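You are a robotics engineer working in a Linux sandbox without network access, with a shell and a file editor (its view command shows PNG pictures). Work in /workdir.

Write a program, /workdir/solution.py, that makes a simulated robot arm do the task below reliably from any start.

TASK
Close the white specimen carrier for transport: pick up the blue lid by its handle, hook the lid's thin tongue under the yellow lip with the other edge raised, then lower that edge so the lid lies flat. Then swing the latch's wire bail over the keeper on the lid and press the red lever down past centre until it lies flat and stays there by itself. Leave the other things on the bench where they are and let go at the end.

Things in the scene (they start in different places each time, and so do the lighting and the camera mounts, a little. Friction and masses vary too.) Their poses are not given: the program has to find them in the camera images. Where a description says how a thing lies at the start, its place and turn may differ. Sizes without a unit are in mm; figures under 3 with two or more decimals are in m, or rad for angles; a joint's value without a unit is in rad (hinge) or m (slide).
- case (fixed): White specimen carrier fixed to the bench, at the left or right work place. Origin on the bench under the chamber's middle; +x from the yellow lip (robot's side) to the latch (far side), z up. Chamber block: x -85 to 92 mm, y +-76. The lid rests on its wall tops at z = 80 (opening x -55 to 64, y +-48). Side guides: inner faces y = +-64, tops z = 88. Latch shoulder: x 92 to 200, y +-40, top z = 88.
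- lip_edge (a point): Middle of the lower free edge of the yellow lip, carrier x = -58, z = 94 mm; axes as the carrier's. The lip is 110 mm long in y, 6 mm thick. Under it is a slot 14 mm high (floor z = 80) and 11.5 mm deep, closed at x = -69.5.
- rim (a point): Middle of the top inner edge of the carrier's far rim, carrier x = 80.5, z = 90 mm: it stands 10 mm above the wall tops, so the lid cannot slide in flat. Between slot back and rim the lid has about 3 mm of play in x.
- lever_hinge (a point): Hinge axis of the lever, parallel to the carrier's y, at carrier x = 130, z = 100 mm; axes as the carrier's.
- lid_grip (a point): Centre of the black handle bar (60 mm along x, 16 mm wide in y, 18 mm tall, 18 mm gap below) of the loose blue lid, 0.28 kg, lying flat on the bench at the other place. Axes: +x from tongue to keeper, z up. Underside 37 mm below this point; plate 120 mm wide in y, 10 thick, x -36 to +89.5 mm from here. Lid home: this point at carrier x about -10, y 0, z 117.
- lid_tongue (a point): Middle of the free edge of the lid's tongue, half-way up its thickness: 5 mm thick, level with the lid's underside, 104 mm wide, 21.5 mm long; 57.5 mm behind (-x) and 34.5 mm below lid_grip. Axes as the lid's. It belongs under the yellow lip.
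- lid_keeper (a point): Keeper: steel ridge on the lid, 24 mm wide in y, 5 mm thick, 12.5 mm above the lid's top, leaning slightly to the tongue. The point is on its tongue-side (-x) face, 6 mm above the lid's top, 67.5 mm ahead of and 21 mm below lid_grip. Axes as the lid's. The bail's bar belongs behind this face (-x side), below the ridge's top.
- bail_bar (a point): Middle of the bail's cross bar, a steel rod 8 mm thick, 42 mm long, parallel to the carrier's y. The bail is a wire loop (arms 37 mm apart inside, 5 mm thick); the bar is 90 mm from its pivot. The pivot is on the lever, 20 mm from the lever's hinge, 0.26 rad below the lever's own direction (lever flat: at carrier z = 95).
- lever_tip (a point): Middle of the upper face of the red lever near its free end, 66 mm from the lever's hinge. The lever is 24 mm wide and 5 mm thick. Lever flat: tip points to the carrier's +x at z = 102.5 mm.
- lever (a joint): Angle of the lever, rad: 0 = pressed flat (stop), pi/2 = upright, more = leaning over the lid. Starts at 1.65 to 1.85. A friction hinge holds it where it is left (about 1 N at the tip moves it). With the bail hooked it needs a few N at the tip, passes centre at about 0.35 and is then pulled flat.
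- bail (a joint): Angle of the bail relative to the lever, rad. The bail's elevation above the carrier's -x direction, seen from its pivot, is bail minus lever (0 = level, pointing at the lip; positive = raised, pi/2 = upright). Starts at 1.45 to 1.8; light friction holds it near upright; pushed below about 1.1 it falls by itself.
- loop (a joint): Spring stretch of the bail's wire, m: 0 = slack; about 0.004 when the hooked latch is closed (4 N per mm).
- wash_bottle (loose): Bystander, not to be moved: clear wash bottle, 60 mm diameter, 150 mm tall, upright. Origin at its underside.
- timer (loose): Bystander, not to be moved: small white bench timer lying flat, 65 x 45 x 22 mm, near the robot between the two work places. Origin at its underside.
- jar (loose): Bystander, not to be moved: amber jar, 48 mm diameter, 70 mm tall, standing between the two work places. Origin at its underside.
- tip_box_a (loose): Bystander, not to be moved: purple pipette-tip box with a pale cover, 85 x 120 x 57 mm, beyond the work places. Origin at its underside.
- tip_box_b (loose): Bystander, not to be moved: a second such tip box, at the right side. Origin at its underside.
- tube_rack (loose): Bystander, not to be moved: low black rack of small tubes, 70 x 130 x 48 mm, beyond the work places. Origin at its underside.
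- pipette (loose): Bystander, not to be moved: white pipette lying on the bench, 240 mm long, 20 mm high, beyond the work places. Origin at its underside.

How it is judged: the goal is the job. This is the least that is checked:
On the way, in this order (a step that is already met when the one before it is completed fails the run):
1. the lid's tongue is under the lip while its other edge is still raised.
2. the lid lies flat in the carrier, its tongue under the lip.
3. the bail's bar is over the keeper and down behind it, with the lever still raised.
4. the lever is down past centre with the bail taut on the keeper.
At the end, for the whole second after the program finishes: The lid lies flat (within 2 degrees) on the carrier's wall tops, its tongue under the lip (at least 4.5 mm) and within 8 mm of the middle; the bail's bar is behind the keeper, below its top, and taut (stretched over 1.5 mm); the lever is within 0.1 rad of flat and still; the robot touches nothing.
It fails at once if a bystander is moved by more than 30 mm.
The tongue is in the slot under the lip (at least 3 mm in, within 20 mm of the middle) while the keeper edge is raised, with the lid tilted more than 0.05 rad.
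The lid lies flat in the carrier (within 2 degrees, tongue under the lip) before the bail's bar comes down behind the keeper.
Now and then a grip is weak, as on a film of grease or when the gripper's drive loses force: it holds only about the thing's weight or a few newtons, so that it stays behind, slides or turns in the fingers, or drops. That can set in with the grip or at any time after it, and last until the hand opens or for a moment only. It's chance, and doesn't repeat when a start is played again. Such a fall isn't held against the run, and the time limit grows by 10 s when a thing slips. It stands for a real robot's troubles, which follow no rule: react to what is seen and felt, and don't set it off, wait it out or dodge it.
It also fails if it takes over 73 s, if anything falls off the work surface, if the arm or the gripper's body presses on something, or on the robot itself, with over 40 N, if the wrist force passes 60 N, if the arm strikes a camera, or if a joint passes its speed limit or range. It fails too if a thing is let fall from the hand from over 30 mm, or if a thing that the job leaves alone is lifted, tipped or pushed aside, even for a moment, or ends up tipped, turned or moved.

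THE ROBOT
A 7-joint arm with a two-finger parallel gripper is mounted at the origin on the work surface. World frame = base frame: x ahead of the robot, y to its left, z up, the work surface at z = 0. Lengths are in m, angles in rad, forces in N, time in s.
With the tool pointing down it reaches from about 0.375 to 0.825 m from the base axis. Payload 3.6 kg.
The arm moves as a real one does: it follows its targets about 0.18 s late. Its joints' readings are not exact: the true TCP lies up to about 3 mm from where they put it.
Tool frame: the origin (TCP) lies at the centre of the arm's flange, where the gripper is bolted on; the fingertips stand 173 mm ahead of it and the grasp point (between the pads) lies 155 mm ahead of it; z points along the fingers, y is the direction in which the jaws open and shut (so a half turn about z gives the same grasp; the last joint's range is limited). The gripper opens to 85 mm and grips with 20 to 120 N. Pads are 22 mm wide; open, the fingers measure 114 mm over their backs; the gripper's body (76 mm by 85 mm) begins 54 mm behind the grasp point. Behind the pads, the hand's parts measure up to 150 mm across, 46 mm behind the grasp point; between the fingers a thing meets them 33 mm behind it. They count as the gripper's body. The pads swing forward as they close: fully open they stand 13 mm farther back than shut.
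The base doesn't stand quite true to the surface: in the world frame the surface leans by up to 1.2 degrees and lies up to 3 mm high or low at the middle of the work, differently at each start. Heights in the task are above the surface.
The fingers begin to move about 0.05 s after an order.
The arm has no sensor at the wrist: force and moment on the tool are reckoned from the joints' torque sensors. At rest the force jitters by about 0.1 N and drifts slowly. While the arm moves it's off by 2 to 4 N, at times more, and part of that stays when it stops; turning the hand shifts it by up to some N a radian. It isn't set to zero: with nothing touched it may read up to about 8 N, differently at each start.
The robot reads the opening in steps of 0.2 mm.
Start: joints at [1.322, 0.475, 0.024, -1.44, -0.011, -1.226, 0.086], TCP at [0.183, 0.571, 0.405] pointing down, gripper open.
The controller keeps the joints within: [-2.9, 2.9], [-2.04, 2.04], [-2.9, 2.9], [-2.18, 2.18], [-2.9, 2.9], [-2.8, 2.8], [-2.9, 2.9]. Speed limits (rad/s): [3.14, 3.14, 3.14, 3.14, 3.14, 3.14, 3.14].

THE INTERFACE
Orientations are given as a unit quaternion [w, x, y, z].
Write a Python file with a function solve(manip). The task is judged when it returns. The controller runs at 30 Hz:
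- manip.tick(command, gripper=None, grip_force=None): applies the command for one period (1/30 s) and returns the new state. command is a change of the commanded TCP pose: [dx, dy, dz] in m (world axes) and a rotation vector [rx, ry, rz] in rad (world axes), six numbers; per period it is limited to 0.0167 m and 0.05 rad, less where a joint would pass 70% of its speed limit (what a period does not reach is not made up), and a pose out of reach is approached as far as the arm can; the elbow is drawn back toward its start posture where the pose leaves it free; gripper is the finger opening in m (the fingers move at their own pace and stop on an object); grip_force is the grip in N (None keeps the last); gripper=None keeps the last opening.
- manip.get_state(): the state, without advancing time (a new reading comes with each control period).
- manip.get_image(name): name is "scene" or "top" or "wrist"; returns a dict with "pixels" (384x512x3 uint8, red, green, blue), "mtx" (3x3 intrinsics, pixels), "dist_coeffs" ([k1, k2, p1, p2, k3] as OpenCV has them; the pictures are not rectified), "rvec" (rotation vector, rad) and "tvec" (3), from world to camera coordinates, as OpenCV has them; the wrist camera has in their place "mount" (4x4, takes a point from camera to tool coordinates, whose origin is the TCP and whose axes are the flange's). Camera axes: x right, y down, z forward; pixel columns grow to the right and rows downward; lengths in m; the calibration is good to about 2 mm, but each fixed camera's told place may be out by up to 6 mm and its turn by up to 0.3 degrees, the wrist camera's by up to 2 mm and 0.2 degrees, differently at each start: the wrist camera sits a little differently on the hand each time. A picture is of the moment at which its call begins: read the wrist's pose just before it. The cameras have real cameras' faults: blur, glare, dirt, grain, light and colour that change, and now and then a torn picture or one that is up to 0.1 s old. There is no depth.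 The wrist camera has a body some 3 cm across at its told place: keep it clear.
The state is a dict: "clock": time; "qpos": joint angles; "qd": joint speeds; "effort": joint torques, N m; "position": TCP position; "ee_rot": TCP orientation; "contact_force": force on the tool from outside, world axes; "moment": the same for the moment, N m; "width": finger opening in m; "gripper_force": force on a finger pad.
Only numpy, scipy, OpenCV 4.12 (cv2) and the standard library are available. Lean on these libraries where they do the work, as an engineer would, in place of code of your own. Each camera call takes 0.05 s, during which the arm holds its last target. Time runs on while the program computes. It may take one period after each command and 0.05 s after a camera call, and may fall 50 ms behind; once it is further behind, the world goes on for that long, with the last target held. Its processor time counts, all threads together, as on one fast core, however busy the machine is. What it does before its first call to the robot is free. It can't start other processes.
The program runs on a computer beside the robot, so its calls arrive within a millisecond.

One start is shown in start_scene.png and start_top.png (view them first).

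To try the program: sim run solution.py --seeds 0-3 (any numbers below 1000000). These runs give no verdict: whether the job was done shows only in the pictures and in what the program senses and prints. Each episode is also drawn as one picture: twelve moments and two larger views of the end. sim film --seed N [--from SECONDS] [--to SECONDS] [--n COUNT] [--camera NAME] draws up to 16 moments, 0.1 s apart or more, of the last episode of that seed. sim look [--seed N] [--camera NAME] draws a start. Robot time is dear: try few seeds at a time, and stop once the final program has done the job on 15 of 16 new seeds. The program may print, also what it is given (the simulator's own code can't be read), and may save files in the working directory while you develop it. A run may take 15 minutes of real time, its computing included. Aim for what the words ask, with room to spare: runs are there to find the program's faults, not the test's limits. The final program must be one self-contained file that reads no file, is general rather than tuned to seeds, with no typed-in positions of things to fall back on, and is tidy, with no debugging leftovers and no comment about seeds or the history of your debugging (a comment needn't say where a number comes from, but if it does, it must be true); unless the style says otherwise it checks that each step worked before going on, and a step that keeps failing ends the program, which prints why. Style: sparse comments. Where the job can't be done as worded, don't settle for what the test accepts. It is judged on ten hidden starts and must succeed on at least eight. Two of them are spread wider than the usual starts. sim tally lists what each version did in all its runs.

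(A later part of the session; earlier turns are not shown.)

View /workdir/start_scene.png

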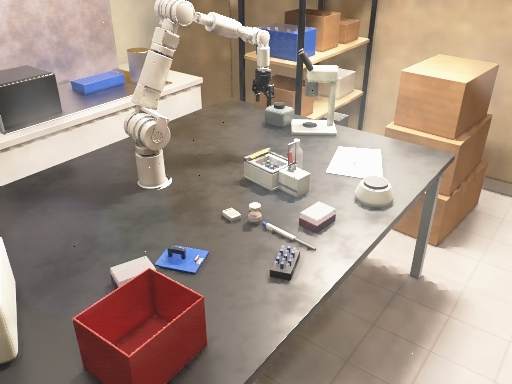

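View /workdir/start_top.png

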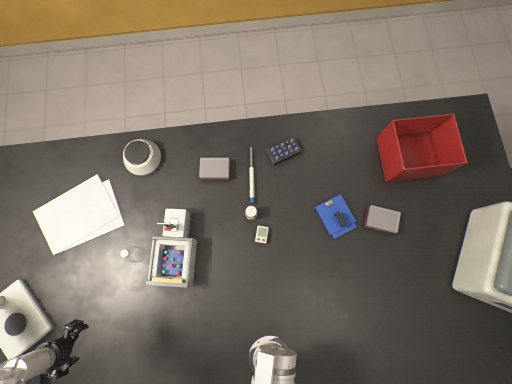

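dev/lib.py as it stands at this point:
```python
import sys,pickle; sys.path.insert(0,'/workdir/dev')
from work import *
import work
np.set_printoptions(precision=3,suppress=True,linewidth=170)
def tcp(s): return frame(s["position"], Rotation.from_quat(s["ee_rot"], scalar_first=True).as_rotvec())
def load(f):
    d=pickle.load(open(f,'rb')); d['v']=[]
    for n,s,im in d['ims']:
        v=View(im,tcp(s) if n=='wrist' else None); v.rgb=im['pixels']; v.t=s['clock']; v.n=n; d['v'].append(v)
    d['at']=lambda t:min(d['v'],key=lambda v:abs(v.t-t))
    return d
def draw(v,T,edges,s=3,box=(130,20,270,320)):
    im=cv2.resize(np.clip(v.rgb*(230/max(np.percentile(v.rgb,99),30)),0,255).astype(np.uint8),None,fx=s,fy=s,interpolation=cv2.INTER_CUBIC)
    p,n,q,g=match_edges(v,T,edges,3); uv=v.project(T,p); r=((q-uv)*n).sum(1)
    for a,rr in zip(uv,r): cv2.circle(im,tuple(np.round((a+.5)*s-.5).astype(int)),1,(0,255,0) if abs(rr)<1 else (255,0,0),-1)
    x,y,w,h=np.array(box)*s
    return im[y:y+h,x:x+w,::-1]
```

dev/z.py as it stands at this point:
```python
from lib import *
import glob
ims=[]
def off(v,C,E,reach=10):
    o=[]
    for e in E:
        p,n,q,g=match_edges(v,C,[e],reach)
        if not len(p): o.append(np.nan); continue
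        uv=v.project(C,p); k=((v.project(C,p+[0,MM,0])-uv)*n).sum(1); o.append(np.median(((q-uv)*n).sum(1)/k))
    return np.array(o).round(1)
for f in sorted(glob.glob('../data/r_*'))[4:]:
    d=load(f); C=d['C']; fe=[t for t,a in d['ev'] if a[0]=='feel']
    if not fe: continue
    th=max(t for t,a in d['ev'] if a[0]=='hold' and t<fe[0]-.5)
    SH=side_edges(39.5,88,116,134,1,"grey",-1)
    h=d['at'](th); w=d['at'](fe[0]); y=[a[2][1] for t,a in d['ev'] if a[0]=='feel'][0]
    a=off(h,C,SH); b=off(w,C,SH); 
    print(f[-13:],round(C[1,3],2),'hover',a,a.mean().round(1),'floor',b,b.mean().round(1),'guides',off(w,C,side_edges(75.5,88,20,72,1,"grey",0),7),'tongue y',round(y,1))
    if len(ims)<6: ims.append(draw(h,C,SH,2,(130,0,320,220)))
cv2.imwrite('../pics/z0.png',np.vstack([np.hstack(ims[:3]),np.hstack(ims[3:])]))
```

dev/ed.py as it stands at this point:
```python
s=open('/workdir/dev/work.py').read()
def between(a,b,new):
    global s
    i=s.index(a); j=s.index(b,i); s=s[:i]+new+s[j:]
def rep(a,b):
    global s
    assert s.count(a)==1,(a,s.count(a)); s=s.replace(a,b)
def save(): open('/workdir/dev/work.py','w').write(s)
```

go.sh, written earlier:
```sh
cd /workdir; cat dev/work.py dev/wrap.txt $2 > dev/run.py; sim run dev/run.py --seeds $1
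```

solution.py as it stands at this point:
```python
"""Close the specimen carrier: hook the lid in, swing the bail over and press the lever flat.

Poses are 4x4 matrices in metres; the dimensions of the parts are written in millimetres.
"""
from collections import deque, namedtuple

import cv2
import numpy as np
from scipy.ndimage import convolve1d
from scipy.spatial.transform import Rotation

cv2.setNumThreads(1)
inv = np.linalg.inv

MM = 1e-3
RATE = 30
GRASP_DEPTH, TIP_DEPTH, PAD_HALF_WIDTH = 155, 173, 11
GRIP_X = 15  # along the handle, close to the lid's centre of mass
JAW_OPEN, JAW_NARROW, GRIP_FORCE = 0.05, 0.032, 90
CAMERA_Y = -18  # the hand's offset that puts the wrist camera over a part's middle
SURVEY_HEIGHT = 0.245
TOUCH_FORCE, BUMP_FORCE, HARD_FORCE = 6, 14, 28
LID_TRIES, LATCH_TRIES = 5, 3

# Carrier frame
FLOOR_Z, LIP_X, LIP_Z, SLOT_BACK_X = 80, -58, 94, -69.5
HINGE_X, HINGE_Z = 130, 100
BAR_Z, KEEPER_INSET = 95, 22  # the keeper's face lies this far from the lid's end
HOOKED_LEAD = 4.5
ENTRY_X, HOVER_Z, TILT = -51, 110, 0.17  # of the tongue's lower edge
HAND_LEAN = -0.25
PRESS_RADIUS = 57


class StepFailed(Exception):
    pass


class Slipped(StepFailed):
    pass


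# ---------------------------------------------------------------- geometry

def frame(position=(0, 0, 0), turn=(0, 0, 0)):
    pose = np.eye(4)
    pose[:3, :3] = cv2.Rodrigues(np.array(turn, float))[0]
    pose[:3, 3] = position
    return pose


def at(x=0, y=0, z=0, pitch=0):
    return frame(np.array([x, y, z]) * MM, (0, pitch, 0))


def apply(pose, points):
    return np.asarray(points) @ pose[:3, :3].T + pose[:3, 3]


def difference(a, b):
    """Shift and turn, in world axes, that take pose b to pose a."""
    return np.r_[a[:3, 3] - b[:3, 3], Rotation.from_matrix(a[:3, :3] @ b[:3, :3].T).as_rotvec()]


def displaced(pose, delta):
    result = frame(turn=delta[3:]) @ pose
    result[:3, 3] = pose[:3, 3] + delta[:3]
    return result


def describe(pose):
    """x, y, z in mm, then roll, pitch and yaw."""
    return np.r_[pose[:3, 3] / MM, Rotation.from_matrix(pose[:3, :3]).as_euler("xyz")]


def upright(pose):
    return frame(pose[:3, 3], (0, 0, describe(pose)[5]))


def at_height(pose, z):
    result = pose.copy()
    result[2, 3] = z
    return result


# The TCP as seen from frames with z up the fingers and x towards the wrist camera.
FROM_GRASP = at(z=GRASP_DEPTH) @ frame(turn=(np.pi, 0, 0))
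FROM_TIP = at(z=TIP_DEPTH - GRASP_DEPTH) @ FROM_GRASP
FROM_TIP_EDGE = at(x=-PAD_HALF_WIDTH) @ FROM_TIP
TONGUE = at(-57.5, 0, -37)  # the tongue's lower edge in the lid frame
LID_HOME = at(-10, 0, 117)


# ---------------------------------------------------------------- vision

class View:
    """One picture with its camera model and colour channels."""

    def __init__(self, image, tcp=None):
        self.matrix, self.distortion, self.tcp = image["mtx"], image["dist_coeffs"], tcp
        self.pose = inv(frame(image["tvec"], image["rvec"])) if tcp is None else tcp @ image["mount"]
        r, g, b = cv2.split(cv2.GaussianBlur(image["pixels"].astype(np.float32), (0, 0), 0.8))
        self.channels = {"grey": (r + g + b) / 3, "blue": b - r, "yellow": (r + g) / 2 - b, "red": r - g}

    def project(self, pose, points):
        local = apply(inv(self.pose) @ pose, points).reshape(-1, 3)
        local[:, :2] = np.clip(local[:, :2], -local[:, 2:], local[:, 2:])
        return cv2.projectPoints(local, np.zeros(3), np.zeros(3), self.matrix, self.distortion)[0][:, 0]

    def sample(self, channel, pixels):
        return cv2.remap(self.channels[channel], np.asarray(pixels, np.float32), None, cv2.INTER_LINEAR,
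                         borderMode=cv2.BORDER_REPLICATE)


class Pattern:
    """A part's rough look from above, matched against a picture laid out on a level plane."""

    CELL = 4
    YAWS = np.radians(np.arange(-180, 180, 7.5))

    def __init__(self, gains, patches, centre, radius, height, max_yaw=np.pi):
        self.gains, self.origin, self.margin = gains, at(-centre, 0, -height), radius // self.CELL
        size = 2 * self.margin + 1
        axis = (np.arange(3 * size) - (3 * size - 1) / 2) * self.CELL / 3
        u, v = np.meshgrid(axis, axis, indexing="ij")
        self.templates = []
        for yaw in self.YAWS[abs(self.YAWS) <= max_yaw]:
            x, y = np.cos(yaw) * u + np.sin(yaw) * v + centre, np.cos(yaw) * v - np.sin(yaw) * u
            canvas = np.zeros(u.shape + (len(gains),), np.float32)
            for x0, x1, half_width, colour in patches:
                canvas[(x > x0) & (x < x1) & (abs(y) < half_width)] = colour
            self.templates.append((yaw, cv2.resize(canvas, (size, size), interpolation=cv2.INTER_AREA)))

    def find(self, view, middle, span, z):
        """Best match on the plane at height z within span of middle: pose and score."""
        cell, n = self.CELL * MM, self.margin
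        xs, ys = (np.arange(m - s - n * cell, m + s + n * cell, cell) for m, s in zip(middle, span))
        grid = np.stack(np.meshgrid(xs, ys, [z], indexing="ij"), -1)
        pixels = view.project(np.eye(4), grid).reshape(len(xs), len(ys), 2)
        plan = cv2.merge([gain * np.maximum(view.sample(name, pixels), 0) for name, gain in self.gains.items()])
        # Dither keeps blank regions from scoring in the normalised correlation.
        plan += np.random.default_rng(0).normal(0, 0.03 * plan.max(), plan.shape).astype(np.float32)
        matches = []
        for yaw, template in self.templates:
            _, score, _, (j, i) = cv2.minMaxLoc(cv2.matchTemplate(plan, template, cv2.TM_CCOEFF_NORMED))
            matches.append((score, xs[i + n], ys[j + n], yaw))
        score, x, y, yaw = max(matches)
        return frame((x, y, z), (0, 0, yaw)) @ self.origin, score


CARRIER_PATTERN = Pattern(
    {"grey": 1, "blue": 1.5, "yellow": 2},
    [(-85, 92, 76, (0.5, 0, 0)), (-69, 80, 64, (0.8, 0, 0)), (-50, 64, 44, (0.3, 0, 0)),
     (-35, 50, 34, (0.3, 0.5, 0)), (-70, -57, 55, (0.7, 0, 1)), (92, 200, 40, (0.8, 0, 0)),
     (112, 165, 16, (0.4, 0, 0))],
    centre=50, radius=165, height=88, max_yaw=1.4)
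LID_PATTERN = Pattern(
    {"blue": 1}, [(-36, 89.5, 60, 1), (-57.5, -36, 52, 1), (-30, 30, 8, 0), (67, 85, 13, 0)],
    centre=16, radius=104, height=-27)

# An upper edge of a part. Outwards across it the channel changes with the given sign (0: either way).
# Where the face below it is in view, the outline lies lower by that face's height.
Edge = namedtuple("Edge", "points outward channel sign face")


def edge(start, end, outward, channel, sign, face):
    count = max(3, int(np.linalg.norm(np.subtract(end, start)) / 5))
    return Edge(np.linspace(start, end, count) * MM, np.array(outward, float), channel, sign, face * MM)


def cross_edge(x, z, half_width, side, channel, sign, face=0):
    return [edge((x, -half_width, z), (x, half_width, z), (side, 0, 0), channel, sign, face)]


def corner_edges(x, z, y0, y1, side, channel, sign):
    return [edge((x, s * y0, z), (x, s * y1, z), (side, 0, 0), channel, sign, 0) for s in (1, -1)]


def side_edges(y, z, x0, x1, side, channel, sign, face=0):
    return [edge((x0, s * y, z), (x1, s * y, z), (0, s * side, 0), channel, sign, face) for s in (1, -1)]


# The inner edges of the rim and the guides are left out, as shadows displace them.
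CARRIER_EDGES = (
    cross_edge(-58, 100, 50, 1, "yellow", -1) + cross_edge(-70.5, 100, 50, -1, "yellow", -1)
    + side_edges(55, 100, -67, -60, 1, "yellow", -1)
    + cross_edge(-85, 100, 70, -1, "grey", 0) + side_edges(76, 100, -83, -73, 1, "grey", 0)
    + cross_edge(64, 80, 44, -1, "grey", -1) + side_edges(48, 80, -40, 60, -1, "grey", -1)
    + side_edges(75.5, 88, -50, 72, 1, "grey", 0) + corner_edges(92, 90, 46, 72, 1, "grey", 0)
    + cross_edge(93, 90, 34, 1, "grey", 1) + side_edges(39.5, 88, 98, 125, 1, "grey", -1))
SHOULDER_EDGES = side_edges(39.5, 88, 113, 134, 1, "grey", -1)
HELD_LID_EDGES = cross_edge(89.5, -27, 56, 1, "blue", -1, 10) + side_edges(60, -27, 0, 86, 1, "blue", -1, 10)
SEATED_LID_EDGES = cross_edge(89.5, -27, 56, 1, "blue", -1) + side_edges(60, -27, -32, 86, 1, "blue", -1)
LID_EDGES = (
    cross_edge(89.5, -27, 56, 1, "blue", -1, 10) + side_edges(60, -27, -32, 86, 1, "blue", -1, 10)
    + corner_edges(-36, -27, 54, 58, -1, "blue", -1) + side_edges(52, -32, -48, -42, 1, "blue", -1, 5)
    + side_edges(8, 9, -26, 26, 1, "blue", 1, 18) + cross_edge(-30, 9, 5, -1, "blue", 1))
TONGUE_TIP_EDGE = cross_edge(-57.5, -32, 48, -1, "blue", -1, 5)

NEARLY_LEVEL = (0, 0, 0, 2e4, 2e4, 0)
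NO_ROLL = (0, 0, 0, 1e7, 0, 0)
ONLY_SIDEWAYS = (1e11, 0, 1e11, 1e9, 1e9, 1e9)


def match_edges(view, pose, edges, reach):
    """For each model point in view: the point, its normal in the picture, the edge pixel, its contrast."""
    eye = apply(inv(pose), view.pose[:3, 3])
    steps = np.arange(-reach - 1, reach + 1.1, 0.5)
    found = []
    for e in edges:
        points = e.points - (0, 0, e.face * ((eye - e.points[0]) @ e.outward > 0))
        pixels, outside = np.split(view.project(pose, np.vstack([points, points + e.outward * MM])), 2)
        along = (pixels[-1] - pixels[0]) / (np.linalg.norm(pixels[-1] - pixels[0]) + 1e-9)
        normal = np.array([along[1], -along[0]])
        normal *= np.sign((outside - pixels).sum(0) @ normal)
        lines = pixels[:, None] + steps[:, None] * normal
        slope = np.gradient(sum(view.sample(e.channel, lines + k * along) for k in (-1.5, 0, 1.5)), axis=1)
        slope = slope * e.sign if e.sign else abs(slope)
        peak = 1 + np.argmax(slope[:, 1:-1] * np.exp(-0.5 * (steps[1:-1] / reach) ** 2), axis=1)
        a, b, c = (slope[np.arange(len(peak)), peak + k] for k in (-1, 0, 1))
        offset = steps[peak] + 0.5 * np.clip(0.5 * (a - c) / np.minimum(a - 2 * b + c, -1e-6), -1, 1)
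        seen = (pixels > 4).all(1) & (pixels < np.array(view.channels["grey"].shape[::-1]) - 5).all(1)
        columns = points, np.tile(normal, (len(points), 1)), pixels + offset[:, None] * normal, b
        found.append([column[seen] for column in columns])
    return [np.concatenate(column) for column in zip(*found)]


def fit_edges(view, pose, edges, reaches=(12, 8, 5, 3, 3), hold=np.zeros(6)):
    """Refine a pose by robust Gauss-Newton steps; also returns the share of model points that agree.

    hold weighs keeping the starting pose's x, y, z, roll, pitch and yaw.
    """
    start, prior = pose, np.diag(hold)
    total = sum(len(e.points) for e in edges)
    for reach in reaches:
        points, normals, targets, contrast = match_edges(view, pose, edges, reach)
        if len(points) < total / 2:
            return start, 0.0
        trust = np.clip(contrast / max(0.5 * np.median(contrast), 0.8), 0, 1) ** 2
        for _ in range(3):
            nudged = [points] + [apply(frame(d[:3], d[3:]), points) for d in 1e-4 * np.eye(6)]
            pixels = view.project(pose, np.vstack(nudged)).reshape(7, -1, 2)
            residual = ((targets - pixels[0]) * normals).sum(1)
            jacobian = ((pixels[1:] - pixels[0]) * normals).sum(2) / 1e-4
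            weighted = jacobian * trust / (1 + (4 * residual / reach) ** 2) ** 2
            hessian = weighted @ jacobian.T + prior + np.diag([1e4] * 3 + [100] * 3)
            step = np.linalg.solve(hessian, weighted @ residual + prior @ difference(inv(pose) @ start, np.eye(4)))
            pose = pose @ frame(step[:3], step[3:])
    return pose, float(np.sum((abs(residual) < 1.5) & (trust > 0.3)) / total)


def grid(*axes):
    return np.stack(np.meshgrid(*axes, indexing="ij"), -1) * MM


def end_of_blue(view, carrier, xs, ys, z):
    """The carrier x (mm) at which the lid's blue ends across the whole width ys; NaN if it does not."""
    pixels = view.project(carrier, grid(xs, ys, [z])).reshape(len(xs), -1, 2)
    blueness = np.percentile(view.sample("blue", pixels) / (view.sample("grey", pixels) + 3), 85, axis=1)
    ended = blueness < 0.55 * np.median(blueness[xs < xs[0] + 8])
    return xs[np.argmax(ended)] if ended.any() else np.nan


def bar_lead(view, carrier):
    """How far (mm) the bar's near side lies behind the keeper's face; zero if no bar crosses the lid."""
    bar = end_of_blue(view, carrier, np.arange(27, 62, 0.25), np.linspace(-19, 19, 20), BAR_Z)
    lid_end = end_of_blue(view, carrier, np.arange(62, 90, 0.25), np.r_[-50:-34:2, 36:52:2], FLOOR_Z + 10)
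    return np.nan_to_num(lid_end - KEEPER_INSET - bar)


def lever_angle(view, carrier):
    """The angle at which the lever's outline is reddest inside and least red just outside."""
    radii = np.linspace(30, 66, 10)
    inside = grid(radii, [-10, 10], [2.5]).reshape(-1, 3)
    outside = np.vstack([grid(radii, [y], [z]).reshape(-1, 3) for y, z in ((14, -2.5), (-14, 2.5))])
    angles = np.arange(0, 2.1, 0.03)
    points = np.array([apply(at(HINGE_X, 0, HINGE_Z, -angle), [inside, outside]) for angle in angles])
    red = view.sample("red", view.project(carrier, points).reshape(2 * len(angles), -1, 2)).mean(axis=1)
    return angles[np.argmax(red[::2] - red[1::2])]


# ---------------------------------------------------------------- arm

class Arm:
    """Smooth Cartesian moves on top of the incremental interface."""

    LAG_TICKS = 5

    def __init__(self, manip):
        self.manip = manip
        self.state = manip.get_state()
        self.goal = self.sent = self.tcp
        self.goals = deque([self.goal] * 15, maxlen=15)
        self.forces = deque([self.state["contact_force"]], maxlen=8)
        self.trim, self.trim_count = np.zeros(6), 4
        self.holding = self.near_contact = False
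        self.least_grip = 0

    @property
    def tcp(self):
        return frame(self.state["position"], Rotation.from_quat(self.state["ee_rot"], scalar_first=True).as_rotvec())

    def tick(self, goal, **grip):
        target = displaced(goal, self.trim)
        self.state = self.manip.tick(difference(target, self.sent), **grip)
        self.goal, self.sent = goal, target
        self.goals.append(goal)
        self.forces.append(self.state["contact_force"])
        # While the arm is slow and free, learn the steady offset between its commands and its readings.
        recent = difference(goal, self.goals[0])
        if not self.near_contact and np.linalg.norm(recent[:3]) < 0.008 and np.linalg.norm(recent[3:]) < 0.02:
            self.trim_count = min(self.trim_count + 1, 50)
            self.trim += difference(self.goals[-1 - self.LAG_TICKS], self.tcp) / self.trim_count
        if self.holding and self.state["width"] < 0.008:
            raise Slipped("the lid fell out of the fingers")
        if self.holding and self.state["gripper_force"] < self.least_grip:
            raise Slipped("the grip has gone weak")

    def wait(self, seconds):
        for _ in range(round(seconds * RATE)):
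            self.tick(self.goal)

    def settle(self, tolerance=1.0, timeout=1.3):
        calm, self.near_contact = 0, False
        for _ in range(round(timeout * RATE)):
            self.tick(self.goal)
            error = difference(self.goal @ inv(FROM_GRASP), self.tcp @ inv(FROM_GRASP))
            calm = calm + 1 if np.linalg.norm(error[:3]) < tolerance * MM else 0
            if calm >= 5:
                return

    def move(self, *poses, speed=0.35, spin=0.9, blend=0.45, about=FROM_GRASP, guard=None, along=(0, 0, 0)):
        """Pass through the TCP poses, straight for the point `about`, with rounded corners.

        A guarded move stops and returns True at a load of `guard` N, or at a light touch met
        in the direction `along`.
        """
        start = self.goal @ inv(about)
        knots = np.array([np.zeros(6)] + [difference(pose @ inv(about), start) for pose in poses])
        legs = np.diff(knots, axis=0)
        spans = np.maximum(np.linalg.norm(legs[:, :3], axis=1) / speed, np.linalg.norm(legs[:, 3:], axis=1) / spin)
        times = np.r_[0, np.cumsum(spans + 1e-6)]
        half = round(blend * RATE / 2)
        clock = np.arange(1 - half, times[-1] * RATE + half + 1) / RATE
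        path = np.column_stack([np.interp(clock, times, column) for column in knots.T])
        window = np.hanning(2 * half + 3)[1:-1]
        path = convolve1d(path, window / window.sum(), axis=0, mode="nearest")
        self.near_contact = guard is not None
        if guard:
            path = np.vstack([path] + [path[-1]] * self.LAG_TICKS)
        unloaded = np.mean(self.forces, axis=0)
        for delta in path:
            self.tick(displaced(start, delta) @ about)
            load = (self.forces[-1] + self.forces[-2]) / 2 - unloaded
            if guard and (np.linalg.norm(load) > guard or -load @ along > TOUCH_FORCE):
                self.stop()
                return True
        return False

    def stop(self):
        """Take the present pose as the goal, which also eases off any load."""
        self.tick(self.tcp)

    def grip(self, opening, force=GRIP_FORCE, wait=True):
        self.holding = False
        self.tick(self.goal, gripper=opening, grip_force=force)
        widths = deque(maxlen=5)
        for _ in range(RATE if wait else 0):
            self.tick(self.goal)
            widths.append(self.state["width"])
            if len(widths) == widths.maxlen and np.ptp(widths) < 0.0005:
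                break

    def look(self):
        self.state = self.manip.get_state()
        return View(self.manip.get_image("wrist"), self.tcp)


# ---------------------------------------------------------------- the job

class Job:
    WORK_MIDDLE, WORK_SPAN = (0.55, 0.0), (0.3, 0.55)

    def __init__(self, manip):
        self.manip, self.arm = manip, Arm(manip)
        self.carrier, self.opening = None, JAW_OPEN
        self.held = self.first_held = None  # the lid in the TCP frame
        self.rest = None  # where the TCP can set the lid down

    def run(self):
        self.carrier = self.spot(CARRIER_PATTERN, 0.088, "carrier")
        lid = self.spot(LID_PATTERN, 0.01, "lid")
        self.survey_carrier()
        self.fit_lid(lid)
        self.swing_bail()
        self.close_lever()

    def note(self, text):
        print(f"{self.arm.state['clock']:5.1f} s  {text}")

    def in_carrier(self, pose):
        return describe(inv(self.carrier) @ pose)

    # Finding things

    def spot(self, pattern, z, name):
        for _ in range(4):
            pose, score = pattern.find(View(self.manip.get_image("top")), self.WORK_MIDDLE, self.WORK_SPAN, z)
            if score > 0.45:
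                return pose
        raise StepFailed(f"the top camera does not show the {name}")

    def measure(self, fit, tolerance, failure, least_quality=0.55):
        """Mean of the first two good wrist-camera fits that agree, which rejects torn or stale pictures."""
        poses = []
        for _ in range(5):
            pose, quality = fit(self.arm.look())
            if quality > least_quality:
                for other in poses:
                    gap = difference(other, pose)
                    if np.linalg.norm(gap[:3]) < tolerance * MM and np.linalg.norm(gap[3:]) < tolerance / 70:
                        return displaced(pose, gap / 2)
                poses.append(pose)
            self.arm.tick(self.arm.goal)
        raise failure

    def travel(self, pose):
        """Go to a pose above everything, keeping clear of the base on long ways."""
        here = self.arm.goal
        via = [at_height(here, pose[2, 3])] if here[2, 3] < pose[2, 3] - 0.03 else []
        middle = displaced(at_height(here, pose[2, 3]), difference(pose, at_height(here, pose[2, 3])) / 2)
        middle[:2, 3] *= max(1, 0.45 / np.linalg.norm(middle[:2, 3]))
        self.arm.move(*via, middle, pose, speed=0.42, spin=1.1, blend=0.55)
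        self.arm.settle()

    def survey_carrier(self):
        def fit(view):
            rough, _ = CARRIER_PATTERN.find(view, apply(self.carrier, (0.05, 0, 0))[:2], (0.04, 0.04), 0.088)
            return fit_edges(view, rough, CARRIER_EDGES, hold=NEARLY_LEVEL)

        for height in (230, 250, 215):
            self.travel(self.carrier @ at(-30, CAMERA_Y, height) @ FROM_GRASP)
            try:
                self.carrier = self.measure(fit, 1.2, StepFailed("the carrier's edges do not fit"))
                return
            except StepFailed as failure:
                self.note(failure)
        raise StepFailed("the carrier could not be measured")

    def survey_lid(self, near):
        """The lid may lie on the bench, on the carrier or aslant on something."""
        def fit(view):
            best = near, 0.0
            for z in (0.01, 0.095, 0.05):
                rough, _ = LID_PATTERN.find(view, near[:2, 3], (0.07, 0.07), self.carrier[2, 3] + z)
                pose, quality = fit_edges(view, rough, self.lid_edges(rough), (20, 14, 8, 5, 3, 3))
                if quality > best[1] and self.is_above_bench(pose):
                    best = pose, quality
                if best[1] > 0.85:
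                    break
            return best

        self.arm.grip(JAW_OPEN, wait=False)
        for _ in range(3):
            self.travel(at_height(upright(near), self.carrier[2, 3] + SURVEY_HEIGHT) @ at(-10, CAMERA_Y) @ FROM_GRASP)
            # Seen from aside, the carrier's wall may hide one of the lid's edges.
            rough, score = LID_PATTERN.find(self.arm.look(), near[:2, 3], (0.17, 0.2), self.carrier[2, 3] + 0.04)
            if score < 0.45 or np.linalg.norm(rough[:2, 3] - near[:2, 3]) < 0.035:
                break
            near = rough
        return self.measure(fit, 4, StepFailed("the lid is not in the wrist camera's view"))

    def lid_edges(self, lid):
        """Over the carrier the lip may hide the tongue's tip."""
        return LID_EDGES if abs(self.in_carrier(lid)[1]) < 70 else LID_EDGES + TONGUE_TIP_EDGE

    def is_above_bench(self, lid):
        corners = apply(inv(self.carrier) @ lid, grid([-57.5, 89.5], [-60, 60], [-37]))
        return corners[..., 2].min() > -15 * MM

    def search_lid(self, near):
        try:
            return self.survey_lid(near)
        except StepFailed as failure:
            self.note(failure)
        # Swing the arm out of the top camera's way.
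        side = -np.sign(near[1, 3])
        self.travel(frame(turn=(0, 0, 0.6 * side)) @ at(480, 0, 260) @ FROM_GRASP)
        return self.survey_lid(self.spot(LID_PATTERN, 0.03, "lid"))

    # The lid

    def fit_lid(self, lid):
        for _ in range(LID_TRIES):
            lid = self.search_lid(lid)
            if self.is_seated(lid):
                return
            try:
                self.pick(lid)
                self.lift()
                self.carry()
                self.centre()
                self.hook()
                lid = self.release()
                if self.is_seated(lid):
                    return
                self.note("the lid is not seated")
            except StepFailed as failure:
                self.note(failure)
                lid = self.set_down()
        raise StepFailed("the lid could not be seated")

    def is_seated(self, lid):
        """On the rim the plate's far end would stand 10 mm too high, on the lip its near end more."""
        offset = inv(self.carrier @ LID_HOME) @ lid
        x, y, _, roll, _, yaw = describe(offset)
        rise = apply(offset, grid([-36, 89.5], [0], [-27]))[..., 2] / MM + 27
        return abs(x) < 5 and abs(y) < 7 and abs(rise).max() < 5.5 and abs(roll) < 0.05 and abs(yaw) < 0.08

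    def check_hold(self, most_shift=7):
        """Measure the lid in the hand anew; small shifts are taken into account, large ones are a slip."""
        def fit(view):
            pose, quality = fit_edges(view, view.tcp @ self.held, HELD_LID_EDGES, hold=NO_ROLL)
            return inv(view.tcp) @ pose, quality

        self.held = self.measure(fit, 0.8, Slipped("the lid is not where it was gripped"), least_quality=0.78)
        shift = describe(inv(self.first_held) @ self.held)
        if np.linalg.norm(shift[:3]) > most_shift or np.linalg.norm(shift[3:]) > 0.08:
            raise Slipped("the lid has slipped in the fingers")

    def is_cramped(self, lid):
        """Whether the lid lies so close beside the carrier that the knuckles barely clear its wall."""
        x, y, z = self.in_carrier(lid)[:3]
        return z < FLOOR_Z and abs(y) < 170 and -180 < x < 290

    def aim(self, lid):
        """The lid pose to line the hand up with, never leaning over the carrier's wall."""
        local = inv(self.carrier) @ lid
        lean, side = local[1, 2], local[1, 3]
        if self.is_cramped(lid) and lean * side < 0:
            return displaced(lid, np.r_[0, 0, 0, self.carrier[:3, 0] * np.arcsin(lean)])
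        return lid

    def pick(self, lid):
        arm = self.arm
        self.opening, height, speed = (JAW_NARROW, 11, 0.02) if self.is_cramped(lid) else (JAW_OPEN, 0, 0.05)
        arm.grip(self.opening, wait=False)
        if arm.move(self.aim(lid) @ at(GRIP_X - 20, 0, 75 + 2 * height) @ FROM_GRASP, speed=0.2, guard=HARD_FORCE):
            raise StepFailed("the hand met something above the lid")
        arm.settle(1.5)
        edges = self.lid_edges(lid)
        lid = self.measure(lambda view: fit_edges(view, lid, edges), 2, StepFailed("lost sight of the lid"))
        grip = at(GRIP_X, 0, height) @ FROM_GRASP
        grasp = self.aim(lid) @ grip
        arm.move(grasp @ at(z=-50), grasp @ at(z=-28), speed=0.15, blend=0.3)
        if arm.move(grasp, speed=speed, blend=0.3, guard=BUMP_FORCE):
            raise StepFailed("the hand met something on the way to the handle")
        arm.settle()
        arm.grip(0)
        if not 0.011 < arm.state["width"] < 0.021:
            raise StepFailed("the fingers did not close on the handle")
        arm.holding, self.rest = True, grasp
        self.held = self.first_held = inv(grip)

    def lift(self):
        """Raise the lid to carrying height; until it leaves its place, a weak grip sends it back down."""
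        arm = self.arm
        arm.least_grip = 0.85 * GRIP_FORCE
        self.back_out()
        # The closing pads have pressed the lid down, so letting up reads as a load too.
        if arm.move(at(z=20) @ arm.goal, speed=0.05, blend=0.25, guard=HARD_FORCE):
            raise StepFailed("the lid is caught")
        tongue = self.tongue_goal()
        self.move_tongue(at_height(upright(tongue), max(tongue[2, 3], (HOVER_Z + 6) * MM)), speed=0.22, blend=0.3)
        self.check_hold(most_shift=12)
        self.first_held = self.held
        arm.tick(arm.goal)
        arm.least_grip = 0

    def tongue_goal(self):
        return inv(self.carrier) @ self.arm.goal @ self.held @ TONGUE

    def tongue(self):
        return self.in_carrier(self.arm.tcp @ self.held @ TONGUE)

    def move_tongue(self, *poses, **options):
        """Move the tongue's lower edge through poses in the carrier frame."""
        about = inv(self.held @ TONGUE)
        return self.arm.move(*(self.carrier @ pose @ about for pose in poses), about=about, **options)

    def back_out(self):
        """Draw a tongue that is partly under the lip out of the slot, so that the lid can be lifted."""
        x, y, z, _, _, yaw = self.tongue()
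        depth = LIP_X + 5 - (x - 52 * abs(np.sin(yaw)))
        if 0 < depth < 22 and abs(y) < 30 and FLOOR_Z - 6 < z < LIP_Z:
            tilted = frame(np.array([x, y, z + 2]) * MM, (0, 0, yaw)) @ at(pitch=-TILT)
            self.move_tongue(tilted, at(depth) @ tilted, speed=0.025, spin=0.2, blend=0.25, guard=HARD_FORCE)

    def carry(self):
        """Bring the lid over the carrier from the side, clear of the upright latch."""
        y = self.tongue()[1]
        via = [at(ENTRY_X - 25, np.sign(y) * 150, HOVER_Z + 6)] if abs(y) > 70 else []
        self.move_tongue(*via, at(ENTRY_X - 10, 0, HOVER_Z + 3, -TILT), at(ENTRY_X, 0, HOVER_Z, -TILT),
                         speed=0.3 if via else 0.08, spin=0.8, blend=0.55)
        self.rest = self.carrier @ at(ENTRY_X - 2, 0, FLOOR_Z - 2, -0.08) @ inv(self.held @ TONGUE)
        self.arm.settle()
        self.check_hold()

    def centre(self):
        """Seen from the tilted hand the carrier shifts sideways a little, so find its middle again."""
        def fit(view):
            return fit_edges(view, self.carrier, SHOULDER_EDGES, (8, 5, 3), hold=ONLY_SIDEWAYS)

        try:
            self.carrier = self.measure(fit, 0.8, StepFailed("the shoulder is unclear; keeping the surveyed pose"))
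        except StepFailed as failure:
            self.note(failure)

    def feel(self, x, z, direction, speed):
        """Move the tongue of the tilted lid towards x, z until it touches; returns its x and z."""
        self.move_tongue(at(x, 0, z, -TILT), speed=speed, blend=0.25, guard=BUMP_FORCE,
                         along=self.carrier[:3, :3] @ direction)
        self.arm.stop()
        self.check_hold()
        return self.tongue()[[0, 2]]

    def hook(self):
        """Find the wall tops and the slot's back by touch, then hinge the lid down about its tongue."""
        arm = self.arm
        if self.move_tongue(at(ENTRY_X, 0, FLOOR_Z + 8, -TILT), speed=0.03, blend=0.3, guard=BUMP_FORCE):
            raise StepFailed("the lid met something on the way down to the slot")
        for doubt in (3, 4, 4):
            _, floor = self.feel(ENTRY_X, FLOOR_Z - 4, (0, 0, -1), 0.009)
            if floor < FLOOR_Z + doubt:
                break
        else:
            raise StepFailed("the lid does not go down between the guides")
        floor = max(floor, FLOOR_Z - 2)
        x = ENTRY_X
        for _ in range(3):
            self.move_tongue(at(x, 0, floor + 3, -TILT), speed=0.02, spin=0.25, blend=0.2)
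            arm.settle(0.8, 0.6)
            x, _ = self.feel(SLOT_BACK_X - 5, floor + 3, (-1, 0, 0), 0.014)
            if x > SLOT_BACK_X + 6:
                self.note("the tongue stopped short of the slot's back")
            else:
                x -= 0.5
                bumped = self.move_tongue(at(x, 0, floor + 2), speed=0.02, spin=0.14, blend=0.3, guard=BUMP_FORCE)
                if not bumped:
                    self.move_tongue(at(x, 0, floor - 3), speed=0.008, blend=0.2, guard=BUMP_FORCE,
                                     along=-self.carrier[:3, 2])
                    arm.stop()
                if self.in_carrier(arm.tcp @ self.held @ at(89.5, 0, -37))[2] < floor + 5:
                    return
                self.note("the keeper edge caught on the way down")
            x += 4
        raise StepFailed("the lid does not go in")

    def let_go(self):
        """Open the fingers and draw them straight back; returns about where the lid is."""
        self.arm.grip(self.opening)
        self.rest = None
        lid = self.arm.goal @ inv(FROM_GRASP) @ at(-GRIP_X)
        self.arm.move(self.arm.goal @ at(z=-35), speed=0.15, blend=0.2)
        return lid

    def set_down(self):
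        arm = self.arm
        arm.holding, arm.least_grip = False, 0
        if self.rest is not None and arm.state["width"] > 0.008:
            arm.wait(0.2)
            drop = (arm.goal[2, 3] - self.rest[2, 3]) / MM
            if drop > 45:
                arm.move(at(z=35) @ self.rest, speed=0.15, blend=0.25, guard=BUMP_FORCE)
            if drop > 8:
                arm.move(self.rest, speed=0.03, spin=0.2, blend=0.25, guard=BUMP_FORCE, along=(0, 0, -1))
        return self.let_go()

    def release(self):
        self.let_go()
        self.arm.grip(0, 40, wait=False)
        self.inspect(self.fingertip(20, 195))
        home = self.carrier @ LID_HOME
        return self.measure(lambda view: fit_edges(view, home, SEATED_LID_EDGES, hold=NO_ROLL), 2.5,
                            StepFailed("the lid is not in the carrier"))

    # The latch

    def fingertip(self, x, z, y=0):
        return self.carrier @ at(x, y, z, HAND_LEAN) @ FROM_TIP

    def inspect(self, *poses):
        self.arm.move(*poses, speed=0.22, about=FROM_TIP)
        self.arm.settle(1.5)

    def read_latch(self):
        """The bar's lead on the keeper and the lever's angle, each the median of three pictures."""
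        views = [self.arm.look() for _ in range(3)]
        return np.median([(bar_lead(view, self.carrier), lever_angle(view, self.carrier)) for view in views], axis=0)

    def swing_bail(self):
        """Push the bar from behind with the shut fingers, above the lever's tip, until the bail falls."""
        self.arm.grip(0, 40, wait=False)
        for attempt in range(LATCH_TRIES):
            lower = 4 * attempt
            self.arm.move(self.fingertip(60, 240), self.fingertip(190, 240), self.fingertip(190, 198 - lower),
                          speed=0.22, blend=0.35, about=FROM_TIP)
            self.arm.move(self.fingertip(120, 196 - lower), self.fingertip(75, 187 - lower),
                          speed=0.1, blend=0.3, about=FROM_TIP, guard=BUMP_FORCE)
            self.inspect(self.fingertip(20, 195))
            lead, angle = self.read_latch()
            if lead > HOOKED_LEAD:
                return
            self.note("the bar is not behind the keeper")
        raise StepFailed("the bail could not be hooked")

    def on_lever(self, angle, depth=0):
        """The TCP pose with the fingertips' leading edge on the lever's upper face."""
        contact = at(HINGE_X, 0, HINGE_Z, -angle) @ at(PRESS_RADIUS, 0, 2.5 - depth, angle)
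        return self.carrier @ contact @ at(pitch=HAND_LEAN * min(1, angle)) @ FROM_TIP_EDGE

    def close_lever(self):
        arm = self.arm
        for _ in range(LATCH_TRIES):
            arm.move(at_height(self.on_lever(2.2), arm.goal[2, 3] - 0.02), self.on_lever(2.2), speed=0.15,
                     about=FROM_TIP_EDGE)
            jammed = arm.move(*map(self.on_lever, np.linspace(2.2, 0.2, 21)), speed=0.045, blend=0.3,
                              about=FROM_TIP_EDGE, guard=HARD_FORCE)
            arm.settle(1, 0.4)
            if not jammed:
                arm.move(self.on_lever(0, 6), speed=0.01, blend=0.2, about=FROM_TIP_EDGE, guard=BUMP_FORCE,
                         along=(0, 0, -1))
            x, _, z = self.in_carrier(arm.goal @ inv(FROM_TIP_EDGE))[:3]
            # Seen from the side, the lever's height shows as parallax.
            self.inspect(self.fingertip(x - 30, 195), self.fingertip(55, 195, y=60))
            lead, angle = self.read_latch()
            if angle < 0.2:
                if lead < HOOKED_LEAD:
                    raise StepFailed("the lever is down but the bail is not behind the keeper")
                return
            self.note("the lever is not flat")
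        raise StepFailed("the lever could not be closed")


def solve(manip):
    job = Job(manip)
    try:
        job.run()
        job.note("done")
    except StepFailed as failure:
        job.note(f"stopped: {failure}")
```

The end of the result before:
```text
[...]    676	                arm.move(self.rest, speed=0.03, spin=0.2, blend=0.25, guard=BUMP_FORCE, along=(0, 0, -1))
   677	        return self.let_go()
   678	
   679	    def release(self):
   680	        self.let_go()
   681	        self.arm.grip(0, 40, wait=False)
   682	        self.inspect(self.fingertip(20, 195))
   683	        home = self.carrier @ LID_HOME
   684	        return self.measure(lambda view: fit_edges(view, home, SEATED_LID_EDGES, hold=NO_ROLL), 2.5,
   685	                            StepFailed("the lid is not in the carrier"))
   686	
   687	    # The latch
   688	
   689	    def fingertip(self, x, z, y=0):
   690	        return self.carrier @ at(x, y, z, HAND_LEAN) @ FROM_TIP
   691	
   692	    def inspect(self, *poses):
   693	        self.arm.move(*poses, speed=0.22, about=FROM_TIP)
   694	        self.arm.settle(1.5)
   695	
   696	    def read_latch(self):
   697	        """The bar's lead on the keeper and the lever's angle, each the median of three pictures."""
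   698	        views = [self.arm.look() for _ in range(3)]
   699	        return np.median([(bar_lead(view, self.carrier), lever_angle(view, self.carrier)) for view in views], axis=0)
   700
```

```bash
cd /workdir/dev; cat > z.py <<'E'
from lib import *
import glob
from scipy.optimize import least_squares
S=[]
for f in sorted(glob.glob('../data/r_*')):
    d=pickle.load(open(f,'rb')); C=d['C']; q=np.array([s['qpos'] for s,_ in d['log']]); t=np.array([s['clock'] for s,_ in d['log']])
    print(f[-13:],C[:2,3],round(np.hypot(*C[:2,3]),3),round(describe(C)[5],2),'q4 min %.2f at %.1f, max %.2f at %.1f'%(q[:,3].min(),t[q[:,3].argmin()],q[:,3].max(),t[q[:,3].argmax()]))
    S+=[s for s,_ in d['log'][::30]]
T=np.array([tcp(s) for s in S]); q4=np.array([s['qpos'][3] for s in S])
def res(x):
    w=T[:,:3,3]-x[0]*T[:,:3,2]-[0,0,x[1]]
    return np.linalg.norm(w,axis=1)-np.sqrt(x[2]**2+x[3]**2+2*x[2]*x[3]*np.cos(q4+x[4]))
r=least_squares(res,[.25,.4,.44,.41,0]); print(r.x,abs(r.fun).max()); x=r.x
print([np.sqrt(x[2]**2+x[3]**2+2*x[2]*x[3]*np.cos(a+x[4])) for a in(-2.18,-.3,0)])
E
python3 z.py
```

```text
213545682.pkl [ 0.453 -0.216] 0.501 0.04 q4 min -2.02 at 10.3, max -1.43 at 34.9
213642003.pkl [0.538 0.257] 0.596 -0.16 q4 min -1.83 at 10.9, max -1.11 at 36.4
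213642004.pkl [0.398 0.264] 0.478 -0.19 q4 min -2.09 at 13.8, max -1.42 at 5.8
213642082.pkl [ 0.526 -0.147] 0.546 0.18 q4 min -1.84 at 1.8, max -1.23 at 34.5
213814878.pkl [0.399 0.264] 0.478 -0.19 q4 min -2.09 at 22.2, max -1.42 at 5.8
213814985.pkl [0.484 0.106] 0.496 -0.16 q4 min -2.02 at 18.6, max -1.42 at 33.4
213814986.pkl [ 0.521 -0.229] 0.569 -0.08 q4 min -1.85 at 11.0, max -1.15 at 49.7
213815010.pkl [0.525 0.165] 0.55 -0.05 q4 min -1.87 at 20.3, max -1.21 at 35.5
214018735.pkl [0.501 0.243] 0.557 0.18 q4 min -1.87 at 19.7, max -1.20 at 34.5
214018747.pkl [0.529 0.068] 0.533 0.05 q4 min -1.94 at 17.5, max -1.25 at 41.1
214018875.pkl [ 0.475 -0.178] 0.507 -0.01 q4 min -1.98 at 20.2, max -1.38 at 34.8
214064337.pkl [0.487 0.216] 0.533 -0.18 q4 min -1.95 at 16.3, max -1.44 at 0.3
214080463.pkl [0.532 0.271] 0.597 -0.15 q4 min -1.86 at 13.5, max -1.10 at 45.7
214126163.pkl [0.435 0.207] 0.481 0.07 q4 min -2.05 at 35.4, max -1.44 at 0.3
214247641.pkl [0.487 0.216] 0.533 -0.18 q4 min -1.90 at 20.9, max -1.44 at 0.3
214287732.pkl [ 0.552 -0.11 ] 0.563 0.01 q4 min -1.92 at 25.9, max -1.16 at 53.9
214338557.pkl [0.53  0.198] 0.565 -0.05 q4 min -1.94 at 19.4, max -1.18 at 54.6
214430885.pkl [0.487 0.216] 0.533 -0.18 q4 min -2.02 at 49.2, max -1.44 at 0.3
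214479158.pkl [0.472 0.129] 0.489 0.04 q4 min -2.04 at 30.2, max -1.42 at 44.8
214523851.pkl [0.512 0.079] 0.518 -0.14 q4 min -1.97 at 19.4, max -1.32 at 34.4
214523874.pkl [ 0.521 -0.108] 0.532 -0.1 q4 min -1.93 at 20.6, max -1.26 at 35.0
214523892.pkl [0.45  0.247] 0.513 0.11 q4 min -1.98 at 20.5, max -1.36 at 35.5
214653972.pkl [0.487 0.215] 0.532 -0.18 q4 min -1.96 at 21.8, max -1.34 at 45.9
214714452.pkl [ 0.46  -0.195] 0.5 -0.12 q4 min -2.00 at 21.6, max -1.39 at 36.1
214714466.pkl [ 0.528 -0.184] 0.559 -0.09 q4 min -1.84 at 20.8, max -1.16 at 35.8
214714474.pkl [0.353 0.31 ] 0.47 -0.19 q4 min -2.17 at 12.6, max -1.44 at 0.4
214714476.pkl [ 0.51  -0.138] 0.528 0.15 q4 min -1.92 at 19.6, max -1.32 at 34.3
[ 0.165  0.246  0.59   0.351 -0.168] 0.015989652819419775
[np.float64(0.4248619614332724), np.float64(0.9170889634343157), np.float64(0.9379942318460519)]
```

```bash
cd /workdir; cp solution.py dev/work.py; cd dev; python3 - <<'E'
from ed import *
between('MM = 1e-3','# ---------------------------------------------------------------- geometry','''MM = 1e-3
RATE = 30
LID_TRIES, LATCH_TRIES = 5, 3
TOUCH_FORCE, BUMP_FORCE, HARD_FORCE = 6, 14, 28

# The hand
GRASP_DEPTH, TIP_DEPTH, PAD_HALF_WIDTH = 155, 173, 11
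JAW_OPEN, JAW_NARROW, GRIP_FORCE = 0.05, 0.032, 90
CAMERA_Y = -18  # the hand's offset that puts the wrist camera over a part's middle
BASE_CLEARANCE = 0.44

# The parts
FLOOR_Z, LIP_X, LIP_Z, SLOT_BACK_X = 80, -58, 94, -69.5
HINGE_X, HINGE_Z, BAR_Z = 130, 100, 95
KEEPER_INSET = 22  # from the lid's end to the keeper's face

# The motions
SURVEY_HEIGHT = 0.245
GRIP_X = 15  # along the handle, close to the lid's centre of mass
ENTRY_X, HOVER_Z, TILT = -51, 110, 0.15  # of the tongue's lower edge
HAND_LEAN, PRESS_RADIUS = -0.25, 57
HOOKED_LEAD = 4.5  # see bar_lead


class StepFailed(Exception):
    pass


''')
s=__import__('ed').s
import ed; ed.s=ed.s.replace('Slipped(','StepFailed(')
rep('''# The TCP as seen from''','''def halfway(a, b):
    """The pose between two TCP poses, moved out from the base to where the elbow can follow."""
    middle = displaced(a, difference(b, a) / 2)
    middle[:2, 3] *= max(1, BASE_CLEARANCE / np.linalg.norm(middle[:2, 3]))
    return middle


def grid(*axes):
    return np.stack(np.meshgrid(*axes, indexing="ij"), -1) * MM


# The TCP as seen from''')
between('def grid(*axes):\n    return np.stack(np.meshgrid(*axes, indexing="ij"), -1) * MM\n\n\ndef end_of','def end_of_blue','')
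rep('''        grid = np.stack(np.meshgrid(xs, ys, [z], indexing="ij"), -1)
        pixels = view.project(np.eye(4), grid)''','''        pixels = view.project(np.eye(4), grid(xs, ys, [z]) / MM)''')
between('    def travel','    def survey_carrier','''    def travel(self, pose):
        """Go to a pose above everything, rising first."""
        raised = at_height(self.arm.goal, pose[2, 3])
        rise = [raised] if self.arm.goal[2, 3] < pose[2, 3] - 0.03 else []
        self.arm.move(*rise, halfway(raised, pose), pose, speed=0.42, spin=1.1, blend=0.55)
        self.arm.settle()

''')
between('    def settle','    def move(','''    def settle(self, tolerance=1.0, timeout=1.3):
        calm, self.near_contact = 0, False
        for count in range(round(timeout * RATE)):
            self.tick(self.goal)
            error = np.linalg.norm(difference(self.goal @ inv(FROM_GRASP), self.tcp @ inv(FROM_GRASP))[:3]) / MM
            calm = calm + 1 if error < tolerance else 0
            if calm >= 5:
                return
            # The controller drops what it cannot reach in a period, so order a large remainder again.
            if count == 18 and error > 7:
                self.trim += difference(self.goal, self.tcp)

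''')
between('    def carry','''        self.rest = self.carrier @''','''    def carry(self):
        """Bring the lid over the carrier from the side, clear of the upright latch."""
        y = self.tongue()[1]
        via = []
        if abs(y) > 70:
            beside = self.tcp_for(at(ENTRY_X - 10, np.sign(y) * 120, HOVER_Z + 6))
            via = [halfway(self.arm.goal, beside), beside]
        self.arm.move(*via, self.tcp_for(at(ENTRY_X - 10, 0, HOVER_Z + 4, -TILT)),
                      self.tcp_for(at(ENTRY_X, 0, HOVER_Z, -TILT)), about=inv(self.held @ TONGUE),
                      speed=0.3 if via else 0.08, spin=0.8, blend=0.55)
''')
rep("self.carrier @ at(ENTRY_X - 2, 0, FLOOR_Z - 2, -0.08) @ inv(self.held @ TONGUE)","self.tcp_for(at(ENTRY_X - 2, 0, FLOOR_Z - 2, -0.08))")
between('    def tongue_goal','    def back_out','''    def tongue(self):
        return self.in_carrier(self.arm.tcp @ self.held @ TONGUE)

    def tcp_for(self, tongue):
        """The TCP pose that puts the tongue's lower edge at a pose in the carrier frame."""
        return self.carrier @ tongue @ inv(self.held @ TONGUE)

    def move_tongue(self, *poses, **options):
        return self.arm.move(*map(self.tcp_for, poses), about=inv(self.held @ TONGUE), **options)

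''')
rep("tongue = self.tongue_goal()","tongue = inv(self.carrier) @ arm.goal @ self.held @ TONGUE")
rep("for doubt in (3, 4, 4):","for allowance in (3, 4, 4):"); rep("FLOOR_Z + doubt","FLOOR_Z + allowance")
rep("at(pitch=HAND_LEAN * min(1, angle))","at(pitch=HAND_LEAN)")
rep("np.linspace(2.2, 0.2, 21)","np.linspace(2.2, 0.25, 21)")
rep("self.on_lever(0, 6)","self.on_lever(0, 1)")
rep("x, _, z = self.in_carrier(arm.goal @ inv(FROM_TIP_EDGE))[:3]","x = self.in_carrier(arm.goal @ inv(FROM_TIP_EDGE))[0]")
rep('''            lead, angle = self.read_latch()
            if lead > HOOKED_LEAD:
''','''            lead, angle = self.read_latch()
            if lead > HOOKED_LEAD:
                self.note(f"bail down, {lead:.1f} mm behind the keeper's face, lever at {angle:.2f} rad")
''')
rep('''is not behind the keeper")
                return
''','''is not behind the keeper")
                self.note(f"lever at {angle:.2f} rad, bar {lead:.1f} mm behind the keeper's face")
                return
''')
rep('''        self.swing_bail()
''','''        self.note("lid seated")
        self.swing_bail()
''')
rep('''    def set_down(self):
''','''    def set_down(self):
        """After a failed step, lower the lid onto its support if it is still held, and let go."""
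''')
save()
E
cp work.py ../solution.py; cd ..; python3 -c "import solution"; awk 'length>120' solution.py; sed -n '/def swing_bail/,$p' solution.py; bash dev/go.sh 11,102,108
```

```text
    def swing_bail(self):
        """Push the bar from behind with the shut fingers, above the lever's tip, until the bail falls."""
        self.arm.grip(0, 40, wait=False)
        for attempt in range(LATCH_TRIES):
            lower = 4 * attempt
            self.arm.move(self.fingertip(60, 240), self.fingertip(190, 240), self.fingertip(190, 198 - lower),
                          speed=0.22, blend=0.35, about=FROM_TIP)
            self.arm.move(self.fingertip(120, 196 - lower), self.fingertip(75, 187 - lower),
                          speed=0.1, blend=0.3, about=FROM_TIP, guard=BUMP_FORCE)
            self.inspect(self.fingertip(20, 195))
            lead, angle = self.read_latch()
            if lead > HOOKED_LEAD:
                self.note(f"bail down, {lead:.1f} mm behind the keeper's face, lever at {angle:.2f} rad")
                return
            self.note("the bar is not behind the keeper")
        raise StepFailed("the bail could not be hooked")

    def on_lever(self, angle, depth=0):
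        """The TCP pose with the fingertips' leading edge on the lever's upper face."""
        contact = at(HINGE_X, 0, HINGE_Z, -angle) @ at(PRESS_RADIUS, 0, 2.5 - depth, angle)
        return self.carrier @ contact @ at(pitch=HAND_LEAN) @ FROM_TIP_EDGE

    def close_lever(self):
        arm = self.arm
        for _ in range(LATCH_TRIES):
            arm.move(at_height(self.on_lever(2.2), arm.goal[2, 3] - 0.02), self.on_lever(2.2), speed=0.15,
                     about=FROM_TIP_EDGE)
            jammed = arm.move(*map(self.on_lever, np.linspace(2.2, 0.25, 21)), speed=0.045, blend=0.3,
                              about=FROM_TIP_EDGE, guard=HARD_FORCE)
            arm.settle(1, 0.4)
            if not jammed:
                arm.move(self.on_lever(0, 1), speed=0.01, blend=0.2, about=FROM_TIP_EDGE, guard=BUMP_FORCE,
                         along=(0, 0, -1))
            x = self.in_carrier(arm.goal @ inv(FROM_TIP_EDGE))[0]
            # Seen from the side, the lever's height shows as parallax.
            self.inspect(self.fingertip(x - 30, 195), self.fingertip(55, 195, y=60))
            lead, angle = self.read_latch()
            if angle < 0.2:
                if lead < HOOKED_LEAD:
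                    raise StepFailed("the lever is down but the bail is not behind the keeper")
                self.note(f"lever at {angle:.2f} rad, bar {lead:.1f} mm behind the keeper's face")
                return
            self.note("the lever is not flat")
        raise StepFailed("the lever could not be closed")


def solve(manip):
    job = Job(manip)
    try:
        job.run()
        job.note("done")
    except StepFailed as failure:
        job.note(f"stopped: {failure}")
seed 11: ran (37.33 s, 0.14 s of it while the program computed)
  peaks (forces smoothed over 0.04 s; joint_speed as a share of its limit): {'wrist_N': 17.41, 'joint_speed': 0.31}
  printed:
    /workdir/data/r_214856405.pkl
     24.7 s  lid seated
     28.9 s  bail down, 15.8 mm behind the keeper's face, lever at 1.68 rad
     36.0 s  lever at 0.03 rad, bar 7.0 mm behind the keeper's face
     36.0 s  done
seed 102: ran (38.62 s, 0.13 s of it while the program computed)
  peaks (forces smoothed over 0.04 s; joint_speed as a share of its limit): {'wrist_N': 12.31, 'joint_speed': 0.37}
  printed:
    /workdir/data/r_214856616.pkl
     26.0 s  lid seated
     30.2 s  bail down, 15.0 mm behind the keeper's face, lever at 1.68 rad
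     37.3 s  lever at 0.06 rad, bar 6.8 mm behind the keeper's face
     37.3 s  done
seed 108: ran (38.48 s, 0.16 s of it while the program computed)
  peaks (forces smoothed over 0.04 s; joint_speed as a share of its limit): {'wrist_N': 14.78, 'joint_speed': 0.38}
  printed:
    /workdir/data/r_214856374.pkl
     25.8 s  lid seated
     30.1 s  bail down, 16.2 mm behind the keeper's face, lever at 1.71 rad
     37.1 s  lever at 0.03 rad, bar 7.0 mm behind the keeper's face
     37.1 s  done
seed 11 drawn, picture: /workdir/pics/film_35_11.png
seed 102 drawn, picture: /workdir/pics/film_35_102.png
seed 108 drawn, picture: /workdir/pics/film_35_108.png
3 run
```

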